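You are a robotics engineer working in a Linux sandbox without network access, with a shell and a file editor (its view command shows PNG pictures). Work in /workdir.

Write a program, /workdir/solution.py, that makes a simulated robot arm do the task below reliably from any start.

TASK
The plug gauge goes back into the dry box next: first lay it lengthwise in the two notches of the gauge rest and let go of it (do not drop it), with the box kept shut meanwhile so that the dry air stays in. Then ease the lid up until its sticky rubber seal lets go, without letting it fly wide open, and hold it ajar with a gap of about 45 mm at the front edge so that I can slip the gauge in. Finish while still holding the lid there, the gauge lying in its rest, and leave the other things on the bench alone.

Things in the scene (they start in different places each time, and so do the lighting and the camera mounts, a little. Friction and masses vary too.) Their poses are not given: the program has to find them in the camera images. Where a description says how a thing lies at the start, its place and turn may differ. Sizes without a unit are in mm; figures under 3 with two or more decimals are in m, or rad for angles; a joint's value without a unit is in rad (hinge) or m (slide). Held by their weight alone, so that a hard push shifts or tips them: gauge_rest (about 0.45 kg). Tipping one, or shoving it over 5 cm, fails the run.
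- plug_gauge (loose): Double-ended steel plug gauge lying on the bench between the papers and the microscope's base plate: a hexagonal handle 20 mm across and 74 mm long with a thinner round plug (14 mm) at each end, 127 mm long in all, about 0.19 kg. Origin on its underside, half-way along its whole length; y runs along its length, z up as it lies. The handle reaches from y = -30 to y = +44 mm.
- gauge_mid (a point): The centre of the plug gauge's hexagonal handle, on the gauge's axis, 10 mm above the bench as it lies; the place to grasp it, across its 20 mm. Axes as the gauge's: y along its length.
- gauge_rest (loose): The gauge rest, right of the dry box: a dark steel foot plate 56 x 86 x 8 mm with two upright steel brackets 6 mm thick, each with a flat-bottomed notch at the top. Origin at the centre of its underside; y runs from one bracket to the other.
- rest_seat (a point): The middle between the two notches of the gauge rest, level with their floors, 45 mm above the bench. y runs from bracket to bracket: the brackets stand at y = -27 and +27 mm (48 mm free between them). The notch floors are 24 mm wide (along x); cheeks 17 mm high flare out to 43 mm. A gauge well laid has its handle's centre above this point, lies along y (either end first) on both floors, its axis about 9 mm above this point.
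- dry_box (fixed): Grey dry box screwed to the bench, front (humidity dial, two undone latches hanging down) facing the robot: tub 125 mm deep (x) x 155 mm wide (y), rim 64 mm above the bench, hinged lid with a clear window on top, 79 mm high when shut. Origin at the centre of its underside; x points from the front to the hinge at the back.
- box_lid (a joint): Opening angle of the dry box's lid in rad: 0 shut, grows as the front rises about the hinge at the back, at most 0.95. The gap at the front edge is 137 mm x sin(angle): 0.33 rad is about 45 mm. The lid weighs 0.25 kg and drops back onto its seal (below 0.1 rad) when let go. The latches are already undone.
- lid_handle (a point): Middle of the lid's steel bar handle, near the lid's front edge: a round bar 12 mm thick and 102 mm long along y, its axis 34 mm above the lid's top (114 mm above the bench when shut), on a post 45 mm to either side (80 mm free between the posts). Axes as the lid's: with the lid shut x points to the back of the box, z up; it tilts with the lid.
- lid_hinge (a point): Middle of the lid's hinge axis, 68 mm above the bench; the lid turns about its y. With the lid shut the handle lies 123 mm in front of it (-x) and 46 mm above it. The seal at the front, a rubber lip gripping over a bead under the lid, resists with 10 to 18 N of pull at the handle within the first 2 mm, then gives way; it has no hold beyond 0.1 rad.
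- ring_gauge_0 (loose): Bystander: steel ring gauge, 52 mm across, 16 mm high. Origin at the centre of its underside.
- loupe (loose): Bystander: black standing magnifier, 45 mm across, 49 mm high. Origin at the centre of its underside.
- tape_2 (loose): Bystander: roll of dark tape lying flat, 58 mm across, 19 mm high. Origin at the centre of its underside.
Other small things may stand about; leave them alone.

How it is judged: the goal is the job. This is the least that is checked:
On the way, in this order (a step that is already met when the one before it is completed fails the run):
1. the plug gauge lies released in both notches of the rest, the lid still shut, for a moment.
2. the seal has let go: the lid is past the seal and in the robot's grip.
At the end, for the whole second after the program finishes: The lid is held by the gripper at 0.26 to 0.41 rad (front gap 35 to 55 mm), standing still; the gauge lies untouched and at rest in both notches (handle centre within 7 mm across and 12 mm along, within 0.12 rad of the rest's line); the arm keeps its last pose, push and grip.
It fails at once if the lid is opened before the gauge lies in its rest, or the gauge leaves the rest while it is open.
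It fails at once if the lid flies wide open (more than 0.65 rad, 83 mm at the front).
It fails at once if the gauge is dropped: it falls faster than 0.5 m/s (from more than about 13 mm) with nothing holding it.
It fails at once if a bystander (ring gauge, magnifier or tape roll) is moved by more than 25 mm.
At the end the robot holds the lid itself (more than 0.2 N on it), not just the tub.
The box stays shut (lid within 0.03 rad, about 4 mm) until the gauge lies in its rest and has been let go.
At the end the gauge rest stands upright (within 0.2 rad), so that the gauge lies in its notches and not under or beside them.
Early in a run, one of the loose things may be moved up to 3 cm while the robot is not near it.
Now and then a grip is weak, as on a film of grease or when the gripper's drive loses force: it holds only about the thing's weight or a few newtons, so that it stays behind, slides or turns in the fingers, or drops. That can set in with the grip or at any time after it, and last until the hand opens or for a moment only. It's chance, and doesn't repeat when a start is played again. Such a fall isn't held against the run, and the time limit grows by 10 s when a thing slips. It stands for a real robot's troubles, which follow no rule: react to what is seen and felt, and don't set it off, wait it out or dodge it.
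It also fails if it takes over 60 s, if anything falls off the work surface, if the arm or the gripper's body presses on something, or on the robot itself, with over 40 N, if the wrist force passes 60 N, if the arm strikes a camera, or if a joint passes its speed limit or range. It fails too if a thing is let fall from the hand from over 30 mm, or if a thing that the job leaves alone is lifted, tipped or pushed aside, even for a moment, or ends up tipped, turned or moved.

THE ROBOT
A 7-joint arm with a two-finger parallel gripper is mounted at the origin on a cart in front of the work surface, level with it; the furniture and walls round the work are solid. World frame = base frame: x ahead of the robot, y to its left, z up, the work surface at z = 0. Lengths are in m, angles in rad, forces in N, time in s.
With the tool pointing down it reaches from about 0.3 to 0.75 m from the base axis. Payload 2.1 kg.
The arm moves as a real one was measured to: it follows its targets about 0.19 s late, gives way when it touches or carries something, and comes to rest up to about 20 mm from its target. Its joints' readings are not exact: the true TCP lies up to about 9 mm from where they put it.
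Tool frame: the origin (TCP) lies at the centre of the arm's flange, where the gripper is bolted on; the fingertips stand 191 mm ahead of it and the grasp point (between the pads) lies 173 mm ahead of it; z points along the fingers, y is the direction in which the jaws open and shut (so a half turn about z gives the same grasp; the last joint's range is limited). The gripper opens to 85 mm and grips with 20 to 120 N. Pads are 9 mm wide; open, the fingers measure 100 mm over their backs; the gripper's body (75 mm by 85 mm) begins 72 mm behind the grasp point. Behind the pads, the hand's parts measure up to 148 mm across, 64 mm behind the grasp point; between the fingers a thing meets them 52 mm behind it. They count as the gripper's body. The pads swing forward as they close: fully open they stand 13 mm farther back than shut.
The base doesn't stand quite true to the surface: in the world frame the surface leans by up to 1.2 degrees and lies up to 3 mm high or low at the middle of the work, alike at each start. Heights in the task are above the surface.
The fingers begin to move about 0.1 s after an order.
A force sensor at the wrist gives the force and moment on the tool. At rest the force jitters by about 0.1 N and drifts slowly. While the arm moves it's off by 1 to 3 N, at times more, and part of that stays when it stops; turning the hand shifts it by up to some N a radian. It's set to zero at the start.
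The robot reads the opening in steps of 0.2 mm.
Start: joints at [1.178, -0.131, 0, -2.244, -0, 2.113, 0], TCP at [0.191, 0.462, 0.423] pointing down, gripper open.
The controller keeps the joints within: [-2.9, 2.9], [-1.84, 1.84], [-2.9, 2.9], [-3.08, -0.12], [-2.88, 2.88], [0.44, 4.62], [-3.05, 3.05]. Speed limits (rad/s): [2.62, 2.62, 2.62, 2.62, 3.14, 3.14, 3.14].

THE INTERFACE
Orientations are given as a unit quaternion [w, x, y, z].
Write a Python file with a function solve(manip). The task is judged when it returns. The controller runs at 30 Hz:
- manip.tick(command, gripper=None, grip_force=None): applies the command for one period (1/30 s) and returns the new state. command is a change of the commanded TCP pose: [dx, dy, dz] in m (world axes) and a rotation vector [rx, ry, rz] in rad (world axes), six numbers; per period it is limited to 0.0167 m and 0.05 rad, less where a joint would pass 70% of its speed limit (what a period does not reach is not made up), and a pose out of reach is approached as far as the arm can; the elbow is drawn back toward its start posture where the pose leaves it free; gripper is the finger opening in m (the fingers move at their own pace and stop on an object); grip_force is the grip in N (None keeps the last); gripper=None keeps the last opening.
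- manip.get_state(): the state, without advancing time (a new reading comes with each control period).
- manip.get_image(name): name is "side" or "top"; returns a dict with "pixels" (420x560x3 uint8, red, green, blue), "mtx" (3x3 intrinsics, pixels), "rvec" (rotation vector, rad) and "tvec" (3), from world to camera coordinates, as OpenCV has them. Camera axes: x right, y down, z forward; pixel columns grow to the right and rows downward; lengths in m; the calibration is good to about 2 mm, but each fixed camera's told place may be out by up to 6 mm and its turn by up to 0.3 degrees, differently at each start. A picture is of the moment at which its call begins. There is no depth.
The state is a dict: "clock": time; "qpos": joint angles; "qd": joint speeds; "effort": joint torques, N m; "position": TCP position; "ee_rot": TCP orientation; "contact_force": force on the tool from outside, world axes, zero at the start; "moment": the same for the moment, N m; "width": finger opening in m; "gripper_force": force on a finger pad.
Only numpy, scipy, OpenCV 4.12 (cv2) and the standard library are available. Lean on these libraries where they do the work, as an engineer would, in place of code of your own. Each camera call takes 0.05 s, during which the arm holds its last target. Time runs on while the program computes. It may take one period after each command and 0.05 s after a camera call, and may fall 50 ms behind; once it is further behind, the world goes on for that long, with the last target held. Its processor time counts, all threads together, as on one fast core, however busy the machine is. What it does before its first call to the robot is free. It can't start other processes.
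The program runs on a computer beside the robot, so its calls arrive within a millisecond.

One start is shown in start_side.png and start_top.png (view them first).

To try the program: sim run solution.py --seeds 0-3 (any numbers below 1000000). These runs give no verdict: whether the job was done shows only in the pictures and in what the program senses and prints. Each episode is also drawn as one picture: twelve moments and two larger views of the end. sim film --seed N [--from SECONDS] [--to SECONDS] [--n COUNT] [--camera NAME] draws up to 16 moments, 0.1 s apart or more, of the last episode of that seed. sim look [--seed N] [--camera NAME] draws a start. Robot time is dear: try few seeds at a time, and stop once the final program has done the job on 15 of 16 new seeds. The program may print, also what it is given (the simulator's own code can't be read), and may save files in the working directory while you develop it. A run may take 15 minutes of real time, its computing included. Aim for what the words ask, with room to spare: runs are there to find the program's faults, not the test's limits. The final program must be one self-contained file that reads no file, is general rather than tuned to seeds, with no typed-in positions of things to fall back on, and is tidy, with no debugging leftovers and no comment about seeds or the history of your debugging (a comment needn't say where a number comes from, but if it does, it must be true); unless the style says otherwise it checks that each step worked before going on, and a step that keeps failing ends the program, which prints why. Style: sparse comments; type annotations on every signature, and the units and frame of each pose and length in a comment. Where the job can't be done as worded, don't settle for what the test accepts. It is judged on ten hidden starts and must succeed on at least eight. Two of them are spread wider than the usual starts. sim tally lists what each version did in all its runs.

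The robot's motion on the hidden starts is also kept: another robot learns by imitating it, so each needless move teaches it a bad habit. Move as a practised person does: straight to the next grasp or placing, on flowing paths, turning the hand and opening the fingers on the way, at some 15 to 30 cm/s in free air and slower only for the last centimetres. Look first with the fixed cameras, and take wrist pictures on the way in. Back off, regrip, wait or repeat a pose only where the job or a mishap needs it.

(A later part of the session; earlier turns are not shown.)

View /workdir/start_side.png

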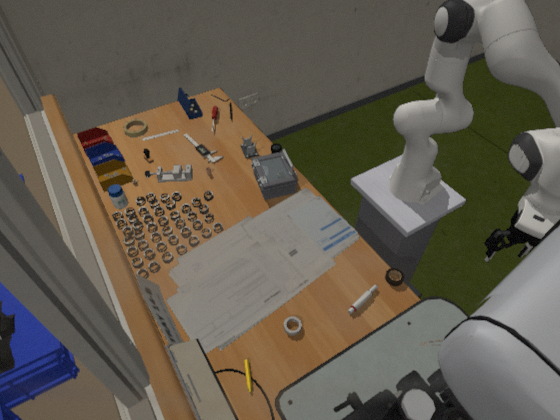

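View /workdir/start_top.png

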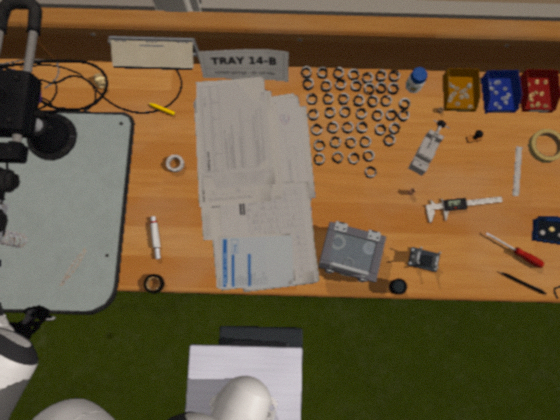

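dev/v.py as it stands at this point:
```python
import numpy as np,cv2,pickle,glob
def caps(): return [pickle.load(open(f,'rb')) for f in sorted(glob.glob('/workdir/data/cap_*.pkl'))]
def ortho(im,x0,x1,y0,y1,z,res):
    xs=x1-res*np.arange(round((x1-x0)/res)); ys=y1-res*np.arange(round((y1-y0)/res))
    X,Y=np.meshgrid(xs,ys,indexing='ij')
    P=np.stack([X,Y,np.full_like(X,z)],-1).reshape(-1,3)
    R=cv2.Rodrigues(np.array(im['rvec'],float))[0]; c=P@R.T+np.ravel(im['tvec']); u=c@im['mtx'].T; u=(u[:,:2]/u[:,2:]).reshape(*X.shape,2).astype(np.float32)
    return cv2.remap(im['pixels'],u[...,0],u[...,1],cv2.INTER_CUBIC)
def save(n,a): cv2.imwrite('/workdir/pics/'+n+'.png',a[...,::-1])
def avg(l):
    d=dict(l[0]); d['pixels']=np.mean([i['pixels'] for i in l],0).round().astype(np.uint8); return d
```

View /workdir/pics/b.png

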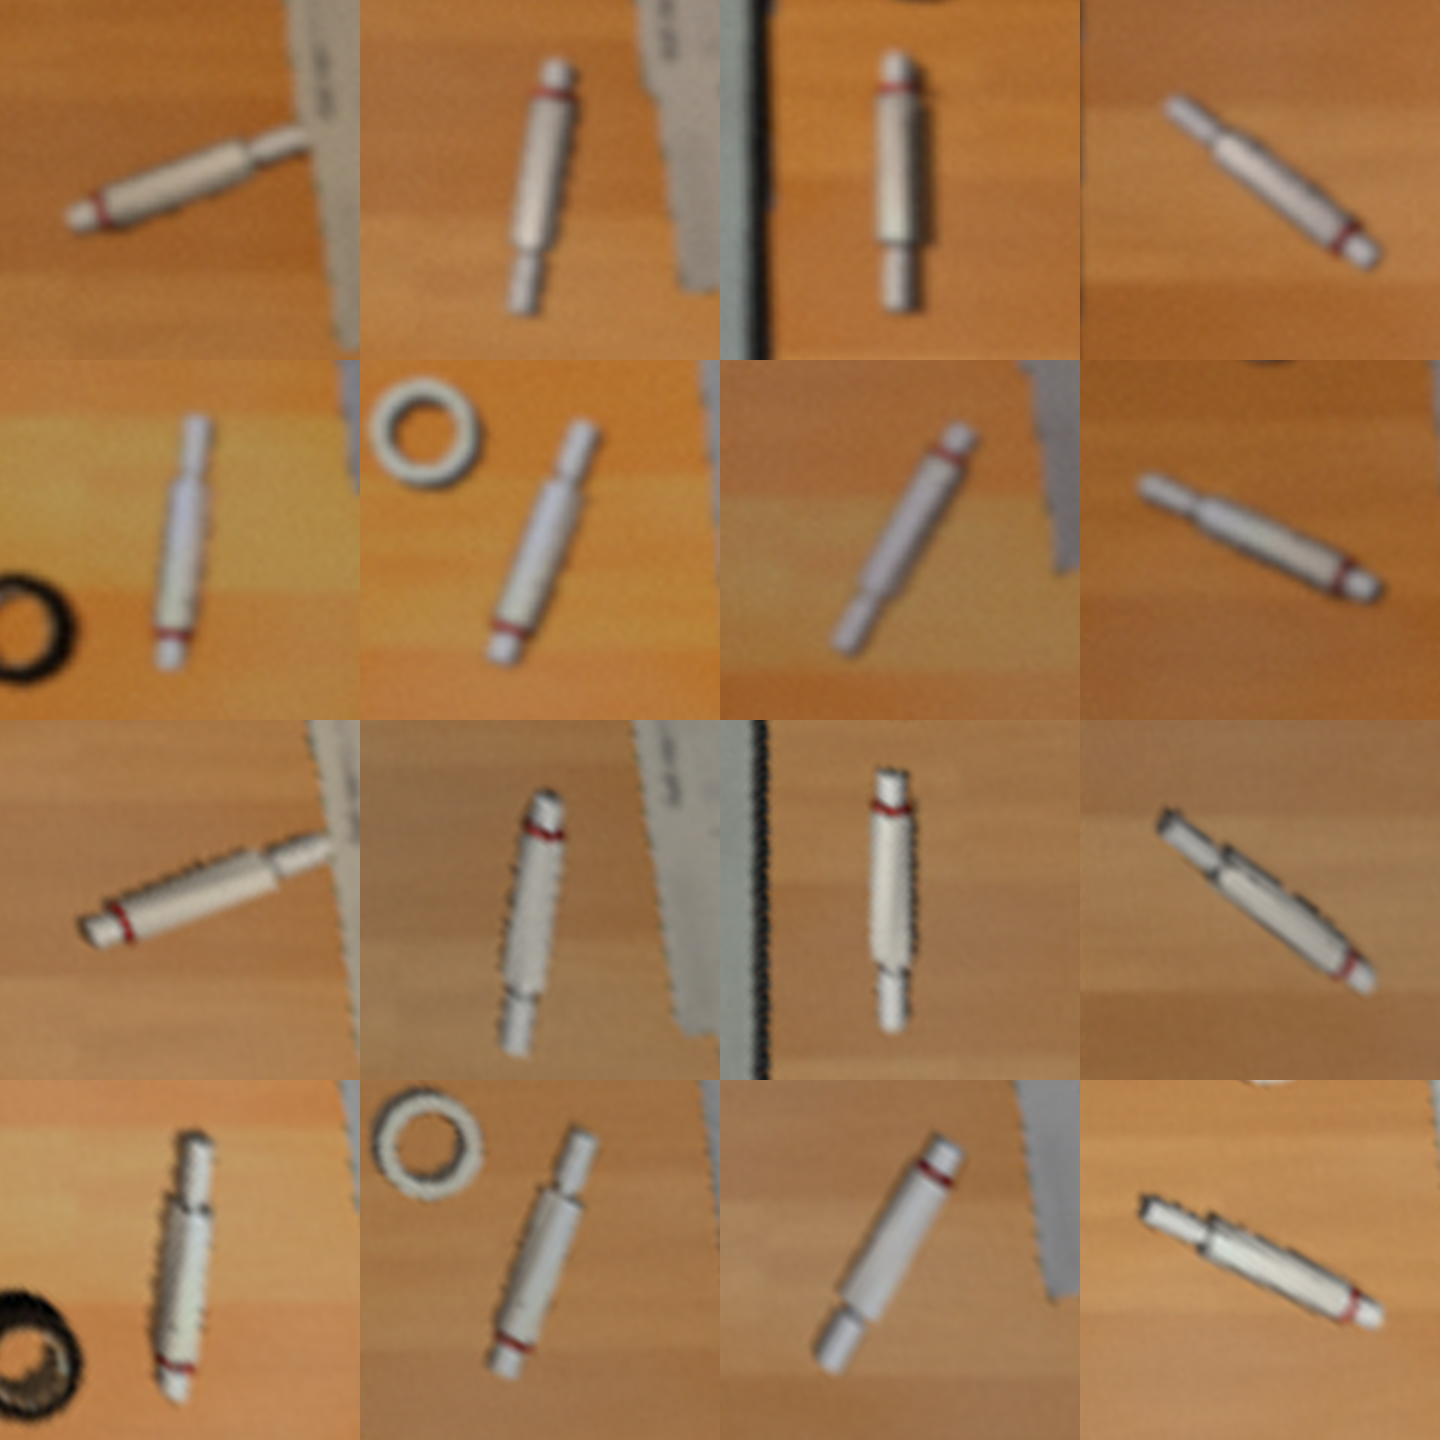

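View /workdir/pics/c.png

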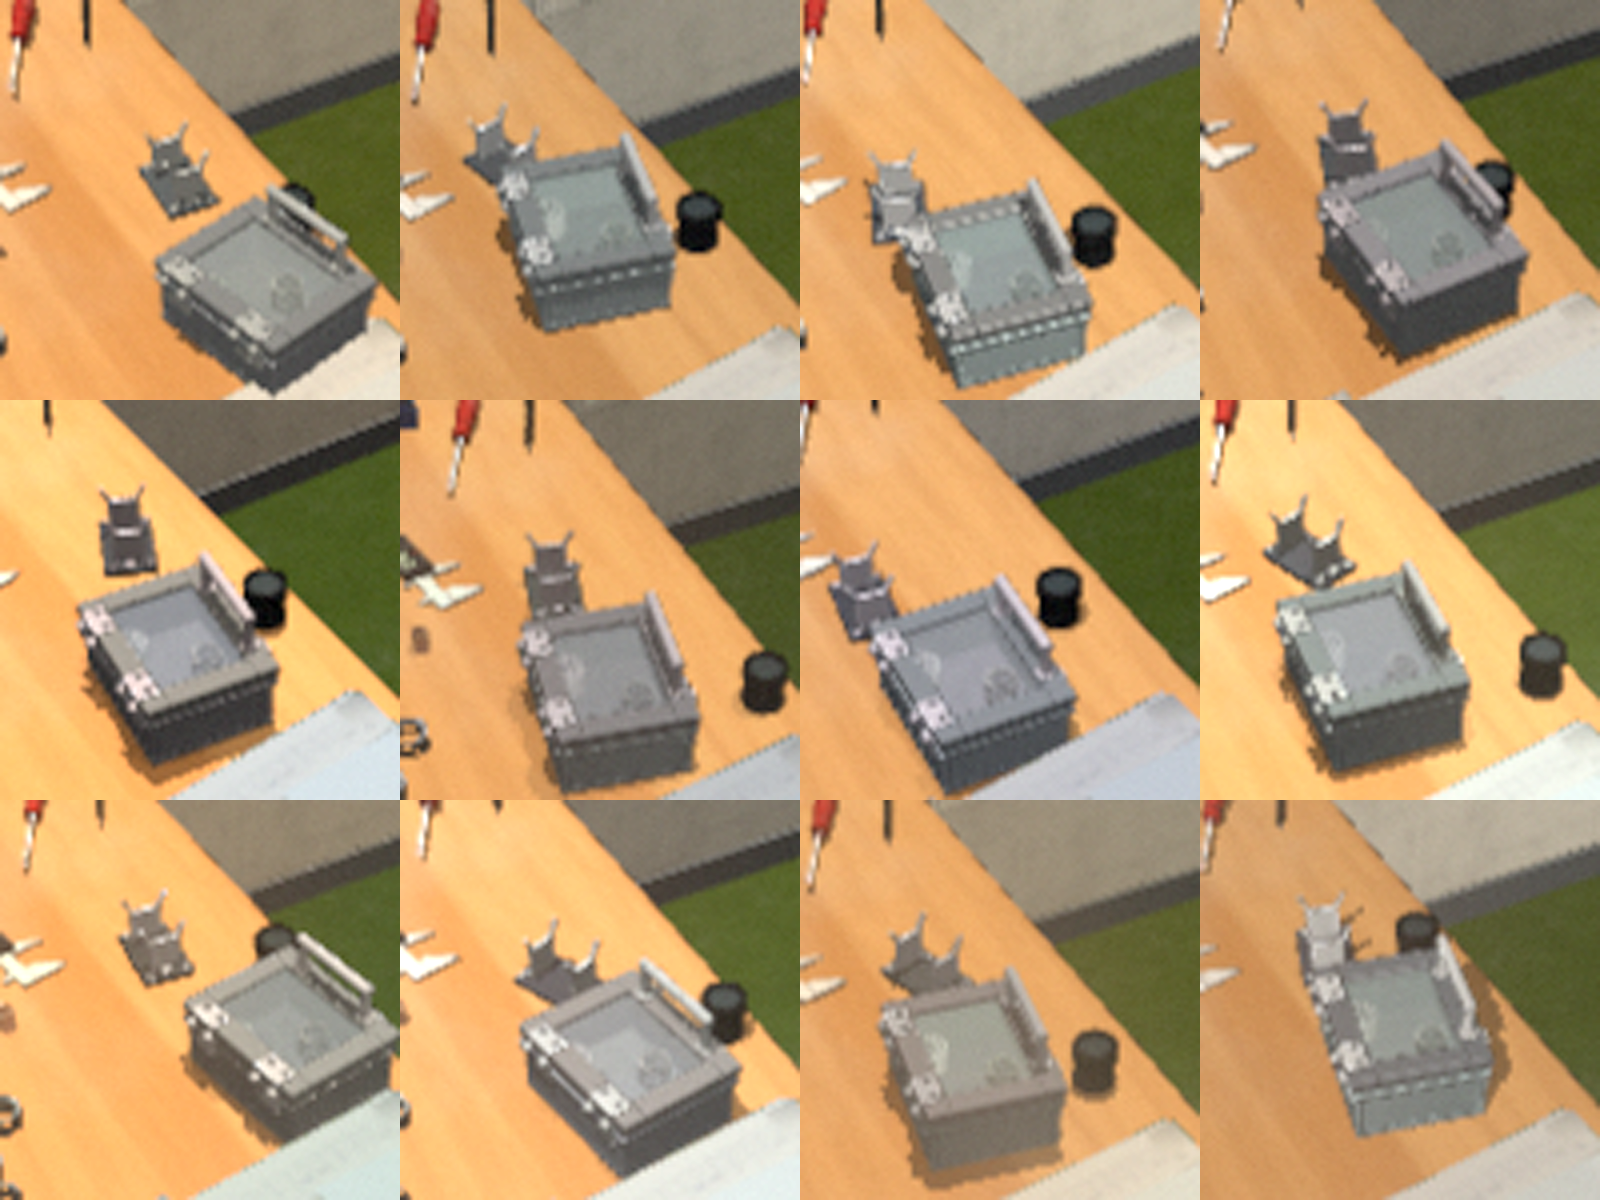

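```bash
cd /workdir/dev; cat > per.py <<'E'
from __future__ import annotations
from dataclasses import dataclass
from itertools import product
import cv2
import numpy as np
from scipy.optimize import approx_fprime, least_squares
from scipy.spatial.transform import Rotation as Rot
cv2.setNumThreads(1)
Vec=np.ndarray

def block(x,y,z): return np.array(list(product(x,y,z)),float)/1000
def rod(r,y,x=0,z=0):
    a=np.arange(8)*np.pi/4
    return np.array([(x+r*np.cos(t),e,z+r*np.sin(t)) for e in y for t in a])/1000
def placed(p,pose):
    c,s=np.cos(pose[3]),np.sin(pose[3])
    return p@np.array([[c,s,0],[-s,c,0],[0,0,1]])+pose[:3]

GAUGE=[(0,rod(7,(-70.5,56.5))),(0,rod(10,(-37,37))),(1,rod(10,(37,41.5)))]
def rest_model():
    m=[(0,block((-28,28),(-43,43),(0,8)))]
    for y in(-27,27):
        ys=(y-3,y+3)
        m.append((1,block((-17,17),ys,(8,45))))
        for s in(-1,1): m.append((1,np.vstack([block((12*s,17*s),ys,(45,)),block((21.5*s,25*s),ys,(62,))])))
    for y in(-27,27): m.append((2,block((-12,12),(y-3,y+3),(45,))))
    return m
REST=rest_model()
def box_model(a=66,b=81,wx=44,wy=59,h0=49,h1=72,hy0=29,hy1=61,bx=-52):
    return [(0,block((-62.5,62.5),(-77.5,77.5),(0,66))),(0,block((-a,a),(-b,b),(66,79))),(1,block((-a,a),(-b,b),(79,))),(2,block((-wx,wx),(-wy,wy),(79,))),
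      (3,block((h0,h1),(hy0,hy1),(80,))),(3,block((h0,h1),(-hy0,-hy1),(80,))),(4,rod(6,(-51,51),bx,114))]
BOX=box_model()

class View:
    def __init__(s,im):
        s.rgb=im['pixels'].astype(np.float32)
        R=cv2.Rodrigues(np.asarray(im['rvec'],float))[0]; t=np.ravel(im['tvec'])
        s.P=im['mtx']@np.c_[R,t]; s.eye=-R.T@t; s.back=np.linalg.inv(s.P[:,:3])
        r,g,b=cv2.split(s.rgb); tot=r+g+b+30
        s.feat=cv2.merge([3*(r-b)/tot,0.7*np.log(tot),3*(r-2*g+b)/tot])
    def project(s,p):
        u=p@s.P[:,:3].T+s.P[:,3]; return u[...,:2]/u[...,2:]
    def on_plane(s,uv,z):
        d=s.back@[uv[0],uv[1],1]; return s.eye+d*(z-s.eye[2])/d[2]
    def render(s,model,pose,corner,size,SS=4):
        lab=np.zeros((size[1]*SS,size[0]*SS),np.uint8)
        for k,p in model:
            uv=((s.project(placed(p,pose))-corner+.5)*SS-.5)*16
            cv2.fillConvexPoly(lab,cv2.convexHull(uv.astype(np.int32)),k+1,cv2.LINE_8,4)
        n=max(k for k,_ in model)+2
        cov=cv2.merge([cv2.resize(cv2.compare(lab,k,cv2.CMP_EQ),tuple(size),interpolation=cv2.INTER_AREA) for k in range(n)])
        return cv2.GaussianBlur(cov.astype(np.float32)/255,(5,5),0.7)
    def window(s,model,pose,margin):
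        uv=s.project(placed(np.vstack([p for _,p in model]),pose))
        lo=np.clip(np.floor(uv.min(0)-margin),0,[555,415]).astype(int); hi=np.clip(np.ceil(uv.max(0)+margin),lo+4,[560,420]).astype(int)
        return lo,hi-lo
    def patch(s,lo,size): return s.feat[lo[1]:lo[1]+size[1],lo[0]:lo[0]+size[0]]
    def fit(s,model,pose,hide=None,rounds=2):
        pose=np.array(pose,float)
        unit=np.array([[.001,0,0,0],[0,.001,0,0],[0,0,0,.02]])
        for _ in range(rounds):
            lo,size=s.window(model,pose,6)
            m=cv2.dilate((s.render(model,pose,lo,size)[...,0]<.5).astype(np.uint8),np.ones((7,7),np.uint8))>0
            if hide is not None: m&=s.render(hide[0],hide[1],lo,size)[...,0]>.97
            y=s.patch(lo,size)[m]
            def solve(d):
                A=s.render(model,pose+d@unit,lo,size)[m]
                col=np.linalg.solve(A.T@A+1e-3*np.eye(A.shape[1]),A.T@y)
                return (A@col-y).ravel(),col
            f=lambda d:solve(d)[0]
            r=least_squares(f,np.zeros(3),lambda d:approx_fprime(d-0,f,.8),loss='soft_l1',f_scale=.15,max_nfev=8,xtol=.05,ftol=1e-3,x_scale=3.)
            res,col=solve(r.x); pose=pose+r.x@unit
        return pose,1-np.sum(res**2)/np.sum((y-y.mean(0))**2),col
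    def search(s,model,cols,z,yaws,area):
        mid=np.r_[np.mean(area,1),z]
        lo,size=s.window([(0,block(1000*np.array(area[0]),1000*np.array(area[1]),(0,)))],np.array([0,0,z,0]),35)
        img=np.ascontiguousarray(s.patch(lo,size)[...,:2]); best=(-1,None)
        for a in yaws:
            pose=np.r_[mid,a]; c,sz=s.window(model,pose,3)
            t=(s.render(model,pose,c,sz)@cols).astype(np.float32)
            sc=cv2.matchTemplate(img,t,cv2.TM_CCOEFF_NORMED)
            _,v,_,at=cv2.minMaxLoc(sc)
            if v>best[0]: best=(v,np.r_[s.on_plane(s.project(mid)-c+lo+at,z),a])
        return best
def overlay(v,model,pose,k=6,half=36):
    c=v.project(placed(np.vstack([p for _,p in model]),pose)).mean(0).round().astype(int)
    a=cv2.getRectSubPix(np.clip(v.rgb*1.4,0,255).astype(np.uint8),(2*half+1,2*half+1),tuple(map(float,c)))
    a=cv2.resize(a,None,fx=k,fy=k,interpolation=cv2.INTER_CUBIC)
    for _,p in model:
        uv=(v.project(placed(p,pose))-c+half+.5)*k-.5
        cv2.polylines(a,[cv2.convexHull(uv.round().astype(np.int32))],True,(0,255,255),1)
    return a
E
cat > c.py <<'E'
from v import *
from per import *
import time
np.set_printoptions(precision=3,suppress=True,linewidth=200)
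C=caps(); T=[];out=[]
for d in C:
    v=View(avg(d['top'])); w=View(avg(d['side'])); t=time.time()
    sb,b=v.search(BOX,np.array([[.9,.2],[0,-.2],[0,0],[0,0],[0,.3],[0,.2]]),0,np.arange(-.8,.81,.1),((.3,.65),(-.5,0)))
    t1=time.time();b,q,col=v.fit(BOX,b);t2=time.time()
    b2,q2,_=w.fit(BOX,b)
    sr,r=v.search(REST,np.array([[1,.5],[0,-.2],[0,0],[0,.5]]),0,np.arange(-1.5,1.6,.15),((.3,.65),(-.6,-.25)))
    r,qr,colr=v.fit(REST,r)
    r2,qr2,_=w.fit(REST,r+(b2-b)*[1,1,1,0],(BOX,b2))
    print(round(sb,2),b,round(q,2),(b2-b)*1000,round(q2,2),'|',round(sr,2),r,round(qr,2),(r2-r)*1000,round(qr2,2),round(t1-t,3),round(t2-t1,3))
    out.append((b,b2,r,r2))
    T.append(np.hstack([overlay(v,BOX,b,4,45),overlay(w,BOX,b2,4,45),overlay(v,REST,r,7,45)[136:500,136:500],overlay(w,REST,r2,7,45)[136:500,136:500]]))
print(col,colr)
pickle.dump(out,open('../data/poses.pkl','wb'))
save('a',np.vstack(T[:4]))
def objortho(v,pose,z,h=.1,res=.0003):
    g=h-res*np.arange(round(2*h/res)); X,Y=np.meshgrid(g,g,indexing='ij')
    u=v.project(placed(np.stack([X,Y,X*0+z],-1),pose)).astype(np.float32)
    return cv2.remap(v.rgb,u[...,0],u[...,1],cv2.INTER_CUBIC)
def grid(a,h,res):
    a=np.clip(a*1.7,0,255).astype(np.uint8)
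    for k in np.arange(-.1,.101,.02):
        i=round((h-k)/res)
        if 0<=i<len(a): a[i,::4]=(0,255,0); a[::4,i]=(0,255,0)
    return a
A=np.mean([objortho(View(avg(d['top'])),o[0],.079) for d,o in zip(C,out)],0)
B=np.mean([objortho(View(avg(d['side'])),o[1],.079) for d,o in zip(C,out)],0)
A2=np.mean([objortho(View(avg(d['top'])),o[2],.008) for d,o in zip(C,out)],0)
B2=np.mean([objortho(View(avg(d['top'])),o[2],.045) for d,o in zip(C,out)],0)
save('b',np.vstack([np.hstack([grid(A,.1,.0003),grid(B,.1,.0003)]),np.hstack([grid(A2,.1,.0003),grid(B2,.1,.0003)])]))
E
python3 c.py
```

View /workdir/pics/a.png

View /workdir/pics/b.png

```text
0.73 [ 0.426 -0.237  0.     0.229] 0.62 [  2.428 -11.964   0.    -19.918] 0.44 | 0.93 [ 0.4   -0.462  0.    -0.081] 0.89 [  3.627  -9.426   0.    -16.29 ] 0.9 0.636 0.471
0.95 [ 0.452 -0.372  0.    -0.243] 0.93 [-2.749  5.244  0.     6.89 ] 0.68 | 0.92 [ 0.454 -0.549  0.     0.211] 0.92 [-1.903 13.037  0.    38.467] 0.89 0.425 0.25
0.89 [ 0.49  -0.281  0.    -0.205] 0.85 [8.097 9.942 0.    4.332] 0.52 | 0.89 [ 0.503 -0.462  0.    -0.417] 0.88 [ 9.313 16.623  0.    19.075] 0.89 0.419 0.242
0.91 [ 0.46  -0.292  0.     0.047] 0.92 [ -2.005   0.684   0.    -17.824] 0.66 | 0.94 [ 0.447 -0.477  0.    -0.323] 0.89 [ -1.837   2.028   0.    -29.961] 0.93 0.427 0.27
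0.92 [ 0.47  -0.293  0.    -0.102] 0.87 [  3.448  -1.123   0.    -12.959] 0.65 | 0.93 [ 0.403 -0.509  0.    -0.43 ] 0.87 [ 6.062  2.24   0.    -3.145] 0.89 0.422 0.217
0.95 [ 0.484 -0.294  0.    -0.21 ] 0.9 [10.471 -3.126  0.    -5.734] 0.83 | 0.92 [ 0.449 -0.494  0.    -0.31 ] 0.86 [ 13.582   2.551   0.    -10.108] 0.93 0.526 0.336
0.81 [ 0.507 -0.268  0.    -0.063] 0.74 [  0.689   8.552   0.    -16.384] 0.56 | 0.91 [ 0.53  -0.455  0.    -0.149] 0.89 [  0.314  12.381   0.    -24.786] 0.85 0.44 0.308
0.93 [ 0.492 -0.322  0.    -0.133] 0.9 [ 0.571  0.693  0.    -8.631] 0.83 | 0.94 [ 0.458 -0.534  0.     0.313] 0.89 [-0.381  3.181  0.    -8.808] 0.87 0.445 0.245
0.76 [ 0.403 -0.272  0.     0.141] 0.66 [ -4.708 -11.658   0.      9.987] 0.38 | 0.92 [ 0.432 -0.502  0.    -0.116] 0.86 [-3.692 -8.976  0.    -0.415] 0.89 0.541 0.491
0.76 [ 0.473 -0.267  0.     0.137] 0.64 [-1.488  6.548  0.    -2.141] 0.48 | 0.94 [ 0.452 -0.445  0.     0.413] 0.89 [ 1.718 10.31   0.    -4.999] 0.89 0.458 0.298
0.92 [ 0.485 -0.308  0.    -0.173] 0.89 [ 2.372  4.135  0.    -6.318] 0.77 | 0.94 [ 0.443 -0.497  0.     0.325] 0.91 [  3.742   8.461   0.    -30.578] 0.93 0.639 0.242
0.91 [ 0.435 -0.327  0.    -0.227] 0.89 [16.053 -6.621  0.    12.631] 0.66 | 0.9 [ 0.423 -0.515  0.    -0.34 ] 0.86 [19.118 -1.048  0.    -0.332] 0.93 0.471 0.317
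[[ 0.954  3.907  0.074]
 [ 0.223  3.563  0.094]
 [ 0.008  3.841  0.059]
 [ 0.008  4.05  -0.03 ]
 [ 0.053  4.257  0.042]
 [ 0.075  4.138  0.038]] [[1.024 3.995 0.044]
 [0.077 3.624 0.106]
 [0.096 3.944 0.039]
 [0.057 4.245 0.026]]
```

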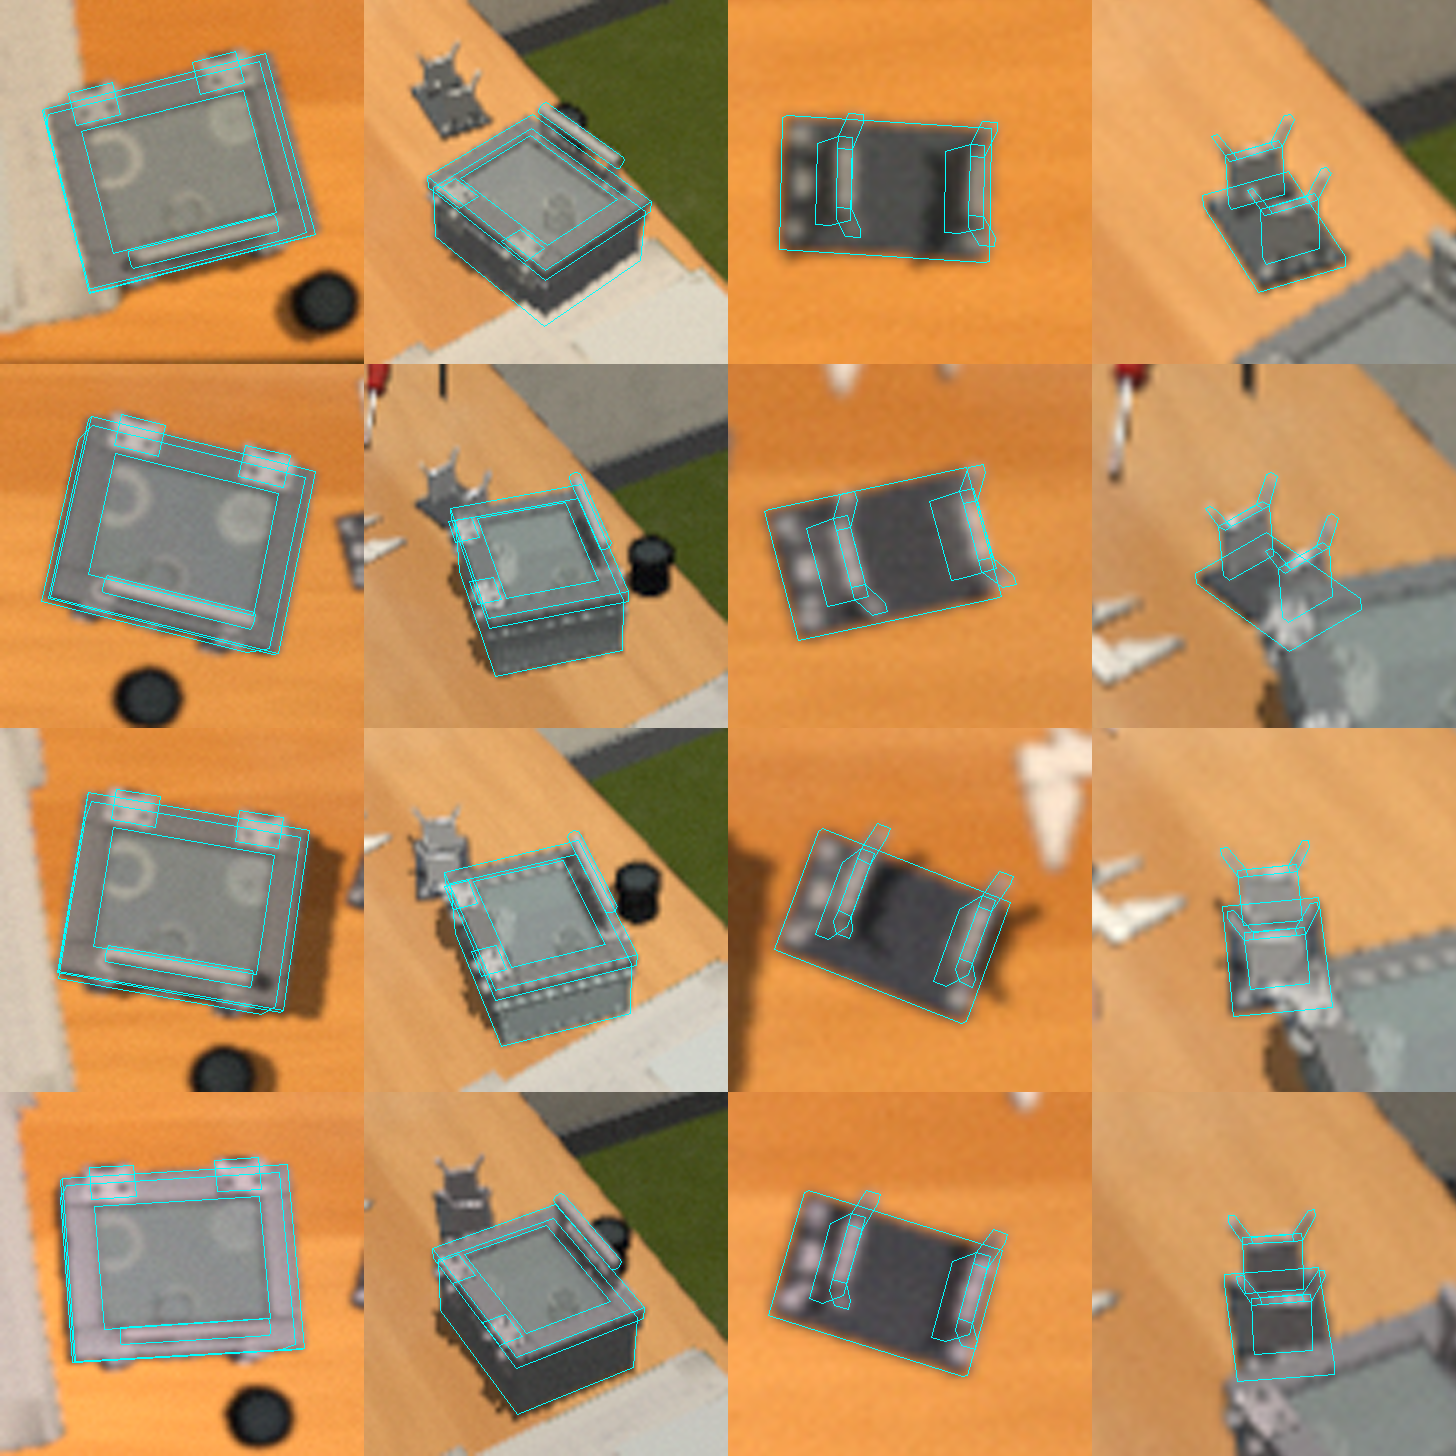

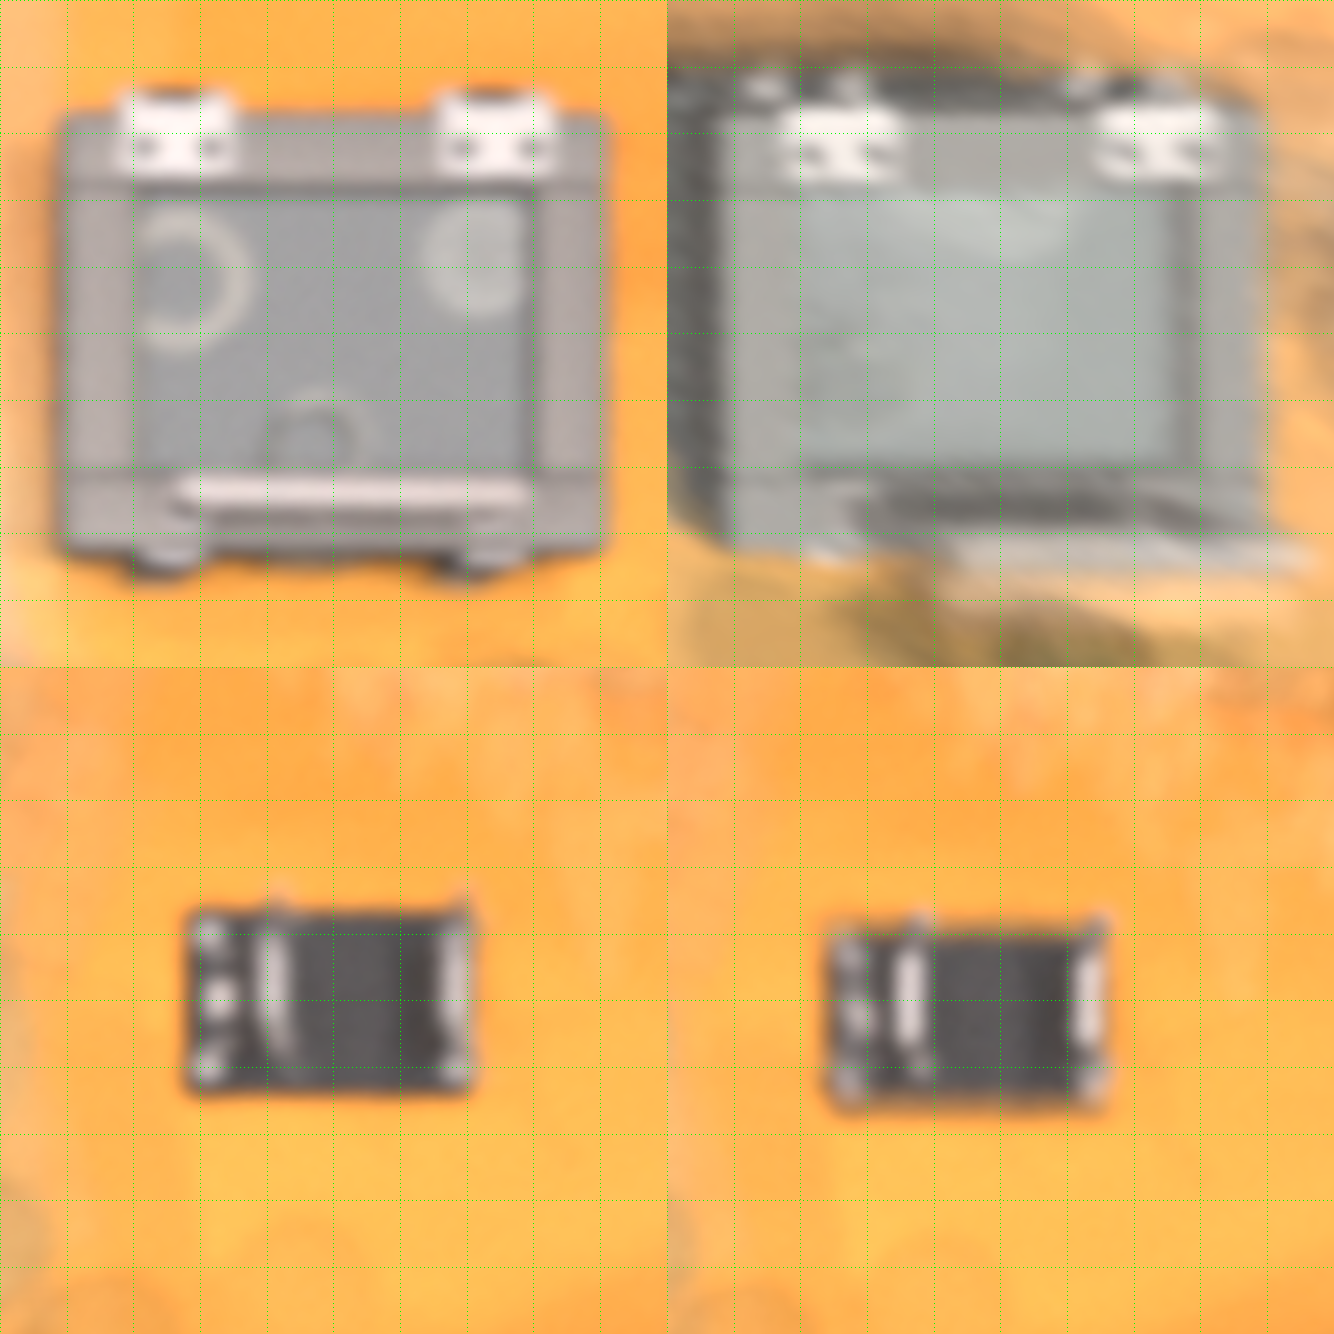

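```bash
cd /workdir/dev; cat >> per.py <<'E'
def find_gauge(v,z=.01):
    red=cv2.GaussianBlur(v.feat[...,2],(0,0),.8)
    red=red-cv2.blur(red,(9,9))
    pk=np.argwhere((red==cv2.dilate(red,np.ones((7,7))))&(red>.04))[:,::-1]
    d=np.c_[pk,np.ones(len(pk))]@v.back.T
    p=v.eye+d*((z+.007-v.eye[2])/d[:,2:])
    ok=(p[:,0]>.25)&(np.hypot(p[:,0],p[:,1])<.85)
    p=p[ok]; pk=pk[ok]; o=np.argsort(-red[pk[:,1],pk[:,0]])[:40]; p=p[o]; pk=pk[o]
    a=np.arange(120)*np.pi/60; ax=np.c_[-np.sin(a),np.cos(a),0*a]; sx=np.c_[np.cos(a),np.sin(a),0*a]
    s=np.r_[np.arange(-.1,-.005,.008),.009]
    pts=p[:,None,None,None]+ax[None,:,None,None]*s[None,None,:,None,None]+sx[None,:,None,None]*np.array([0,-.017,.017])[:,None]
    uv=v.project(pts).astype(np.float32)
    b=cv2.remap(np.log(v.rgb[...,2]+10),uv.reshape(len(p)*120,-1,2),None,cv2.INTER_LINEAR).reshape(pts.shape[:-1])
    sc=np.minimum(b[...,0]-b[...,1],b[...,0]-b[...,2]).clip(-.3,.3).mean(-1)*np.minimum(red[pk[:,1],pk[:,0]],.2)[:,None]
    i,j=np.unravel_index(sc.argmax(),sc.shape)
    print('  cand',np.sort(sc.max(1))[::-1][:3],red[pk[i,1],pk[i,0]])
    c=p[i]-.039*ax[j]
    return np.r_[c[:2],z,a[j]]
E
cat > d.py <<'E'
from v import *
from per import *
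import time
np.set_printoptions(precision=3,suppress=True,linewidth=200)
C=caps(); T=[]
for d in C:
    v=View(d['top'][0]); w=View(d['side'][0]); t=time.time()
    g=find_gauge(v);t1=time.time(); g,q,col=v.fit(GAUGE,g);t2=time.time()
    h=find_gauge(w); h,q2,col2=w.fit(GAUGE,h)
    print(g,round(q,2),(h-g)*1000,round(q2,2),col[:,2],col2[:,2],round(t1-t,3),round(t2-t1,3))
    T.append(np.hstack([overlay(v,GAUGE,g,6,30),overlay(w,GAUGE,h,6,30)]))
save('a',np.vstack([np.hstack(T[i:i+2]) for i in range(0,8,2)]))
E
python3 d.py
cat > exp_tail.py <<'E'

import pickle,time
TOOL=np.array([0,0,.173])
def down(yaw): return Rot.from_euler('z',yaw)*Rot.from_euler('x',np.pi)
class Arm:
    def __init__(s,m):
        s.m=m; s.st=m.get_state(); s.read(); s.cp=s.st['position'].copy(); s.cr=s.R
        s.ref=np.r_[s.p,s.yaw]; s.hist=[s.ref]*6; s.b=np.zeros(6); s.log=[]; s.ims=[]; s.tag=''
    def read(s):
        s.R=Rot.from_quat(s.st['ee_rot'],scalar_first=True); s.p=s.st['position']+s.R.apply(TOOL)
        x=s.R.apply([1,0,0]); s.yaw=np.arctan2(x[1],x[0]); s.f=s.st['contact_force']
    def step(s,ref,ki=2.,g=None,gf=None):
        s.ref=np.array(ref); s.hist.append(s.ref); o=s.hist[-7]
        s.b[:3]+=ki/30*(o[:3]-s.p); s.b[3:]+=np.max(ki)/30*(down(o[3])*s.R.inv()).as_rotvec()
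        R=Rot.from_rotvec(s.b[3:])*down(ref[3]); p=ref[:3]+s.b[:3]-R.apply(TOOL)
        dp=p-s.cp; dr=(R*s.cr.inv()).as_rotvec()
        dp*=min(1,.016/(np.linalg.norm(dp)+1e-9)); dr*=min(1,.049/(np.linalg.norm(dr)+1e-9))
        s.cp=s.cp+dp; s.cr=Rot.from_rotvec(dr)*s.cr
        s.st=s.m.tick(np.r_[dp,dr],g,gf); s.read()
        s.log.append(dict(s.st,ref=s.ref,b=s.b.copy(),p=s.p,tag=s.tag))
    def go(s,t,T,**k):
        a=s.ref.copy(); n=int(T*30)
        for i in range(1,n+1):
            u=i/n; s.step(a+(np.array(t)-a)*u**3*(10-15*u+6*u*u),**k)
    def hold(s,T,**k): s.go(s.ref,T,**k)
    def snap(s):
        for n in('side','top'): s.ims.append((s.tag,n,s.m.get_state(),s.m.get_image(n)))
    def touch(s,zmin):
        f0=s.f[2]
        while s.f[2]-f0<3 and s.ref[2]>zmin: s.step(s.ref-[0,0,.0007,0],ki=np.array([1,1,0]))
        print(s.tag,s.p,s.f,s.ref)
def solve(m):
    a=Arm(m)
    try: run(m,a)
    finally: pickle.dump((a.log,a.ims),open('/workdir/data/run_%d.pkl'%time.time_ns(),'wb'))
def run(m,a):
    a.snap(); w=View(a.ims[0][3]); v=View(a.ims[1][3])
    g=v.fit(GAUGE,find_gauge(v))[0]; h=w.fit(GAUGE,find_gauge(w))[0]
    sb,b=v.search(BOX,np.array([[.9,.2],[0,-.2],[0,0],[0,0],[0,.3],[0,.2]]),0,np.arange(-.8,.81,.1),((.3,.65),(-.5,0)))
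    b=v.fit(BOX,b)[0]; b2=w.fit(BOX,b)[0]
    sr,r=v.search(REST,np.array([[1,.5],[0,-.2],[0,0],[0,.5]]),0,np.arange(-1.5,1.6,.15),((.3,.65),(-.6,-.25)))
    r=v.fit(REST,r)[0]; r2=w.fit(REST,r+(b2-b)*[1,1,1,0],(BOX,b2))[0]
    print(g,h,b,b2,r,r2,m.get_state()['clock'])
    g=(g+h)/2; r=.7*r+.3*r2; b=.7*b+.3*b2
    yaw=(g[3]+np.pi/2-.3+np.pi/2)%np.pi-np.pi/2+.3
    a.tag='approach'; a.go([g[0],g[1],.07,yaw],2.5,g=.055,gf=60); a.hold(1); a.snap()
    a.tag='down'; a.go([g[0],g[1],.035,yaw],.6); a.touch(-.02); a.snap()
    a.tag='close'; a.go(np.r_[a.ref[:2],a.p[2]+.004,yaw],.3,ki=0); a.hold(1,ki=0,g=0.); a.snap(); print('w',a.st['width'])
    a.tag='lift'; a.go(a.ref+[0,0,.07,0],1); a.hold(.7); a.snap()
    ry=r[3]-np.pi/2
    a.tag='carry1'; a.go([.48,0,.19,(yaw+ry)/2],2); a.hold(.5);a.snap()
    a.tag='carry2'; a.go([r[0],r[1],.19,ry],2.5); a.hold(.5);a.snap()
    a.tag='carry3'; a.go([r[0],r[1],.13,ry],.7); a.hold(.5);a.snap()
    a.tag='carry4'; a.go([r[0],r[1],.09,ry],.7); a.hold(1);a.snap()
    a.tag='place'; a.touch(.02); a.hold(.5,ki=0); a.snap()
    a.tag='open'; a.hold(.7,ki=0,g=.05); a.snap()
    a.tag='up'; a.go([r[0],r[1],.18,ry],1)
    hd=placed(np.array([-.052,0,.114]),b); by=b[3]-np.pi/2
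    a.tag='tobox'; a.go([hd[0],hd[1],.18,by],1.5);a.snap()
    a.tag='boxdown'; a.go([hd[0],hd[1],.115,by],1);a.hold(.5); a.snap()
    a.tag='boxclose'; a.hold(1,ki=0,g=0.,gf=80); a.snap(); print('w',a.st['width'],a.f)
    a.tag='pull'; r0=a.ref.copy(); p0=a.p.copy()
    def arc(t): return np.r_[placed(np.array([-.123*np.cos(t)+.046*np.sin(t)+.123,0,.123*np.sin(t)+.046*np.cos(t)-.046]),np.r_[0,0,0,b[3]]),0]
    for i in range(90): a.step(r0+arc(.33*(i+1)/90),ki=0)
    a.hold(.5,ki=0); a.snap(); print(a.p-p0)
    a.tag='hold'; a.hold(1.5,ki=0); a.snap(); print(a.p-p0)
E
cat per.py exp_tail.py > exp.py; python3 -m py_compile exp.py
```

View /workdir/pics/a.png

```text
  cand [0.025 0.023 0.021] 0.29150844
  cand [0.056 0.051 0.041] 0.44513893
[ 0.306 -0.354  0.01   0.084] 0.11 [226.316 570.646   0.    278.021] 0.67 [-0.114  0.055  0.027] [ 0.028 -0.047  0.565] 0.127 0.139
  cand [0.022 0.019 0.017] 0.42878756
  cand [0.06  0.031 0.022] 0.37442482
[ 0.581 -0.624  0.01   0.146] 0.3 [ -75.577  837.43     0.    4430.923] 0.84 [ 0.055 -0.032 -0.024] [ 0.001 -0.033  0.462] 0.033 0.139
  cand [0.023 0.016 0.015] 0.5062875
  cand [0.051 0.025 0.023] 0.41555265
[ 0.585 -0.626  0.01   0.112] 0.26 [   1.534  946.128    0.    4605.764] 0.78 [ 0.073 -0.045 -0.125] [ 0.004 -0.033  0.411] 0.058 0.204
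  cand [0.023 0.016 0.012] 0.44455838
  cand [0.06  0.029 0.017] 0.24667971
[ 0.58  -0.629  0.01   0.143] 0.3 [-136.058  899.857    0.    2335.533] 0.78 [ 0.079 -0.007  0.009] [-0.003 -0.019  0.139] 0.047 0.22
  cand [0.022 0.016 0.014] 0.5449678
  cand [0.06  0.023 0.022] 0.22341514
[ 0.576 -0.638  0.01   0.172] 0.25 [-161.731  860.537    0.    1289.865] 0.69 [-0.031 -0.011 -0.055] [-0.003 -0.047  0.158] 0.057 0.131
  cand [0.023 0.019 0.018] 0.4312235
  cand [0.06  0.021 0.018] 0.2871393
[ 0.571 -0.629  0.01   0.127] 0.27 [  49.729  884.263    0.    1107.549] 0.86 [ 0.012 -0.024 -0.206] [ 0.008 -0.034  0.327] 0.069 0.149
  cand [0.023 0.019 0.017] 0.33804464
  cand [0.06  0.055 0.027] 0.35329837
[ 0.588 -0.66   0.01   0.118] 0.4 [-113.384  877.519    0.    4087.81 ] 0.85 [ 0.071  0.063 -0.156] [ 0.014 -0.002  0.492] 0.05 0.207
  cand [0.025 0.02  0.02 ] 0.30063623
  cand [0.057 0.023 0.021] 0.24953553
[ 0.312 -0.275  0.01   3.13 ] 0.15 [ 288.53   527.782    0.    -432.745] 0.82 [-0.117  0.049  0.057] [-0.009 -0.037  0.167] 0.05 0.117
  cand [0.03  0.023 0.019] 0.35744852
  cand [0.06  0.059 0.056] 0.27559447
[0.309 0.279 0.01  3.079] 0.14 [164.994 -51.107   0.    250.777] 0.76 [-0.253 -0.092 -0.022] [-0.006 -0.074  0.271] 0.048 0.15
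  cand [0.023 0.021 0.019] 0.5862361
  cand [0.055 0.016 0.009] 0.28624502
[ 0.588 -0.635  0.01   0.108] 0.26 [ -81.526  878.246    0.    4299.17 ] 0.84 [ 0.06  -0.058 -0.221] [ 0.017 -0.026  0.379] 0.055 0.201
  cand [0.022 0.017 0.016] 0.47490937
  cand [0.06  0.021 0.016] 0.28600803
[ 0.578 -0.619  0.01   0.137] 0.32 [-132.928  838.853    0.     322.661] 0.74 [ 0.075 -0.023 -0.027] [-0.007 -0.038  0.356] 0.053 0.194
  cand [0.06  0.034 0.033] 0.33950204
  cand [0.06  0.019 0.013] 0.20738961
[0.475 0.19  0.01  2.088] 0.9 [12.282 -3.346  0.    -0.261] 0.87 [0.074 0.029 0.448] [ 0.019 -0.016  0.148] 0.079 0.163
```

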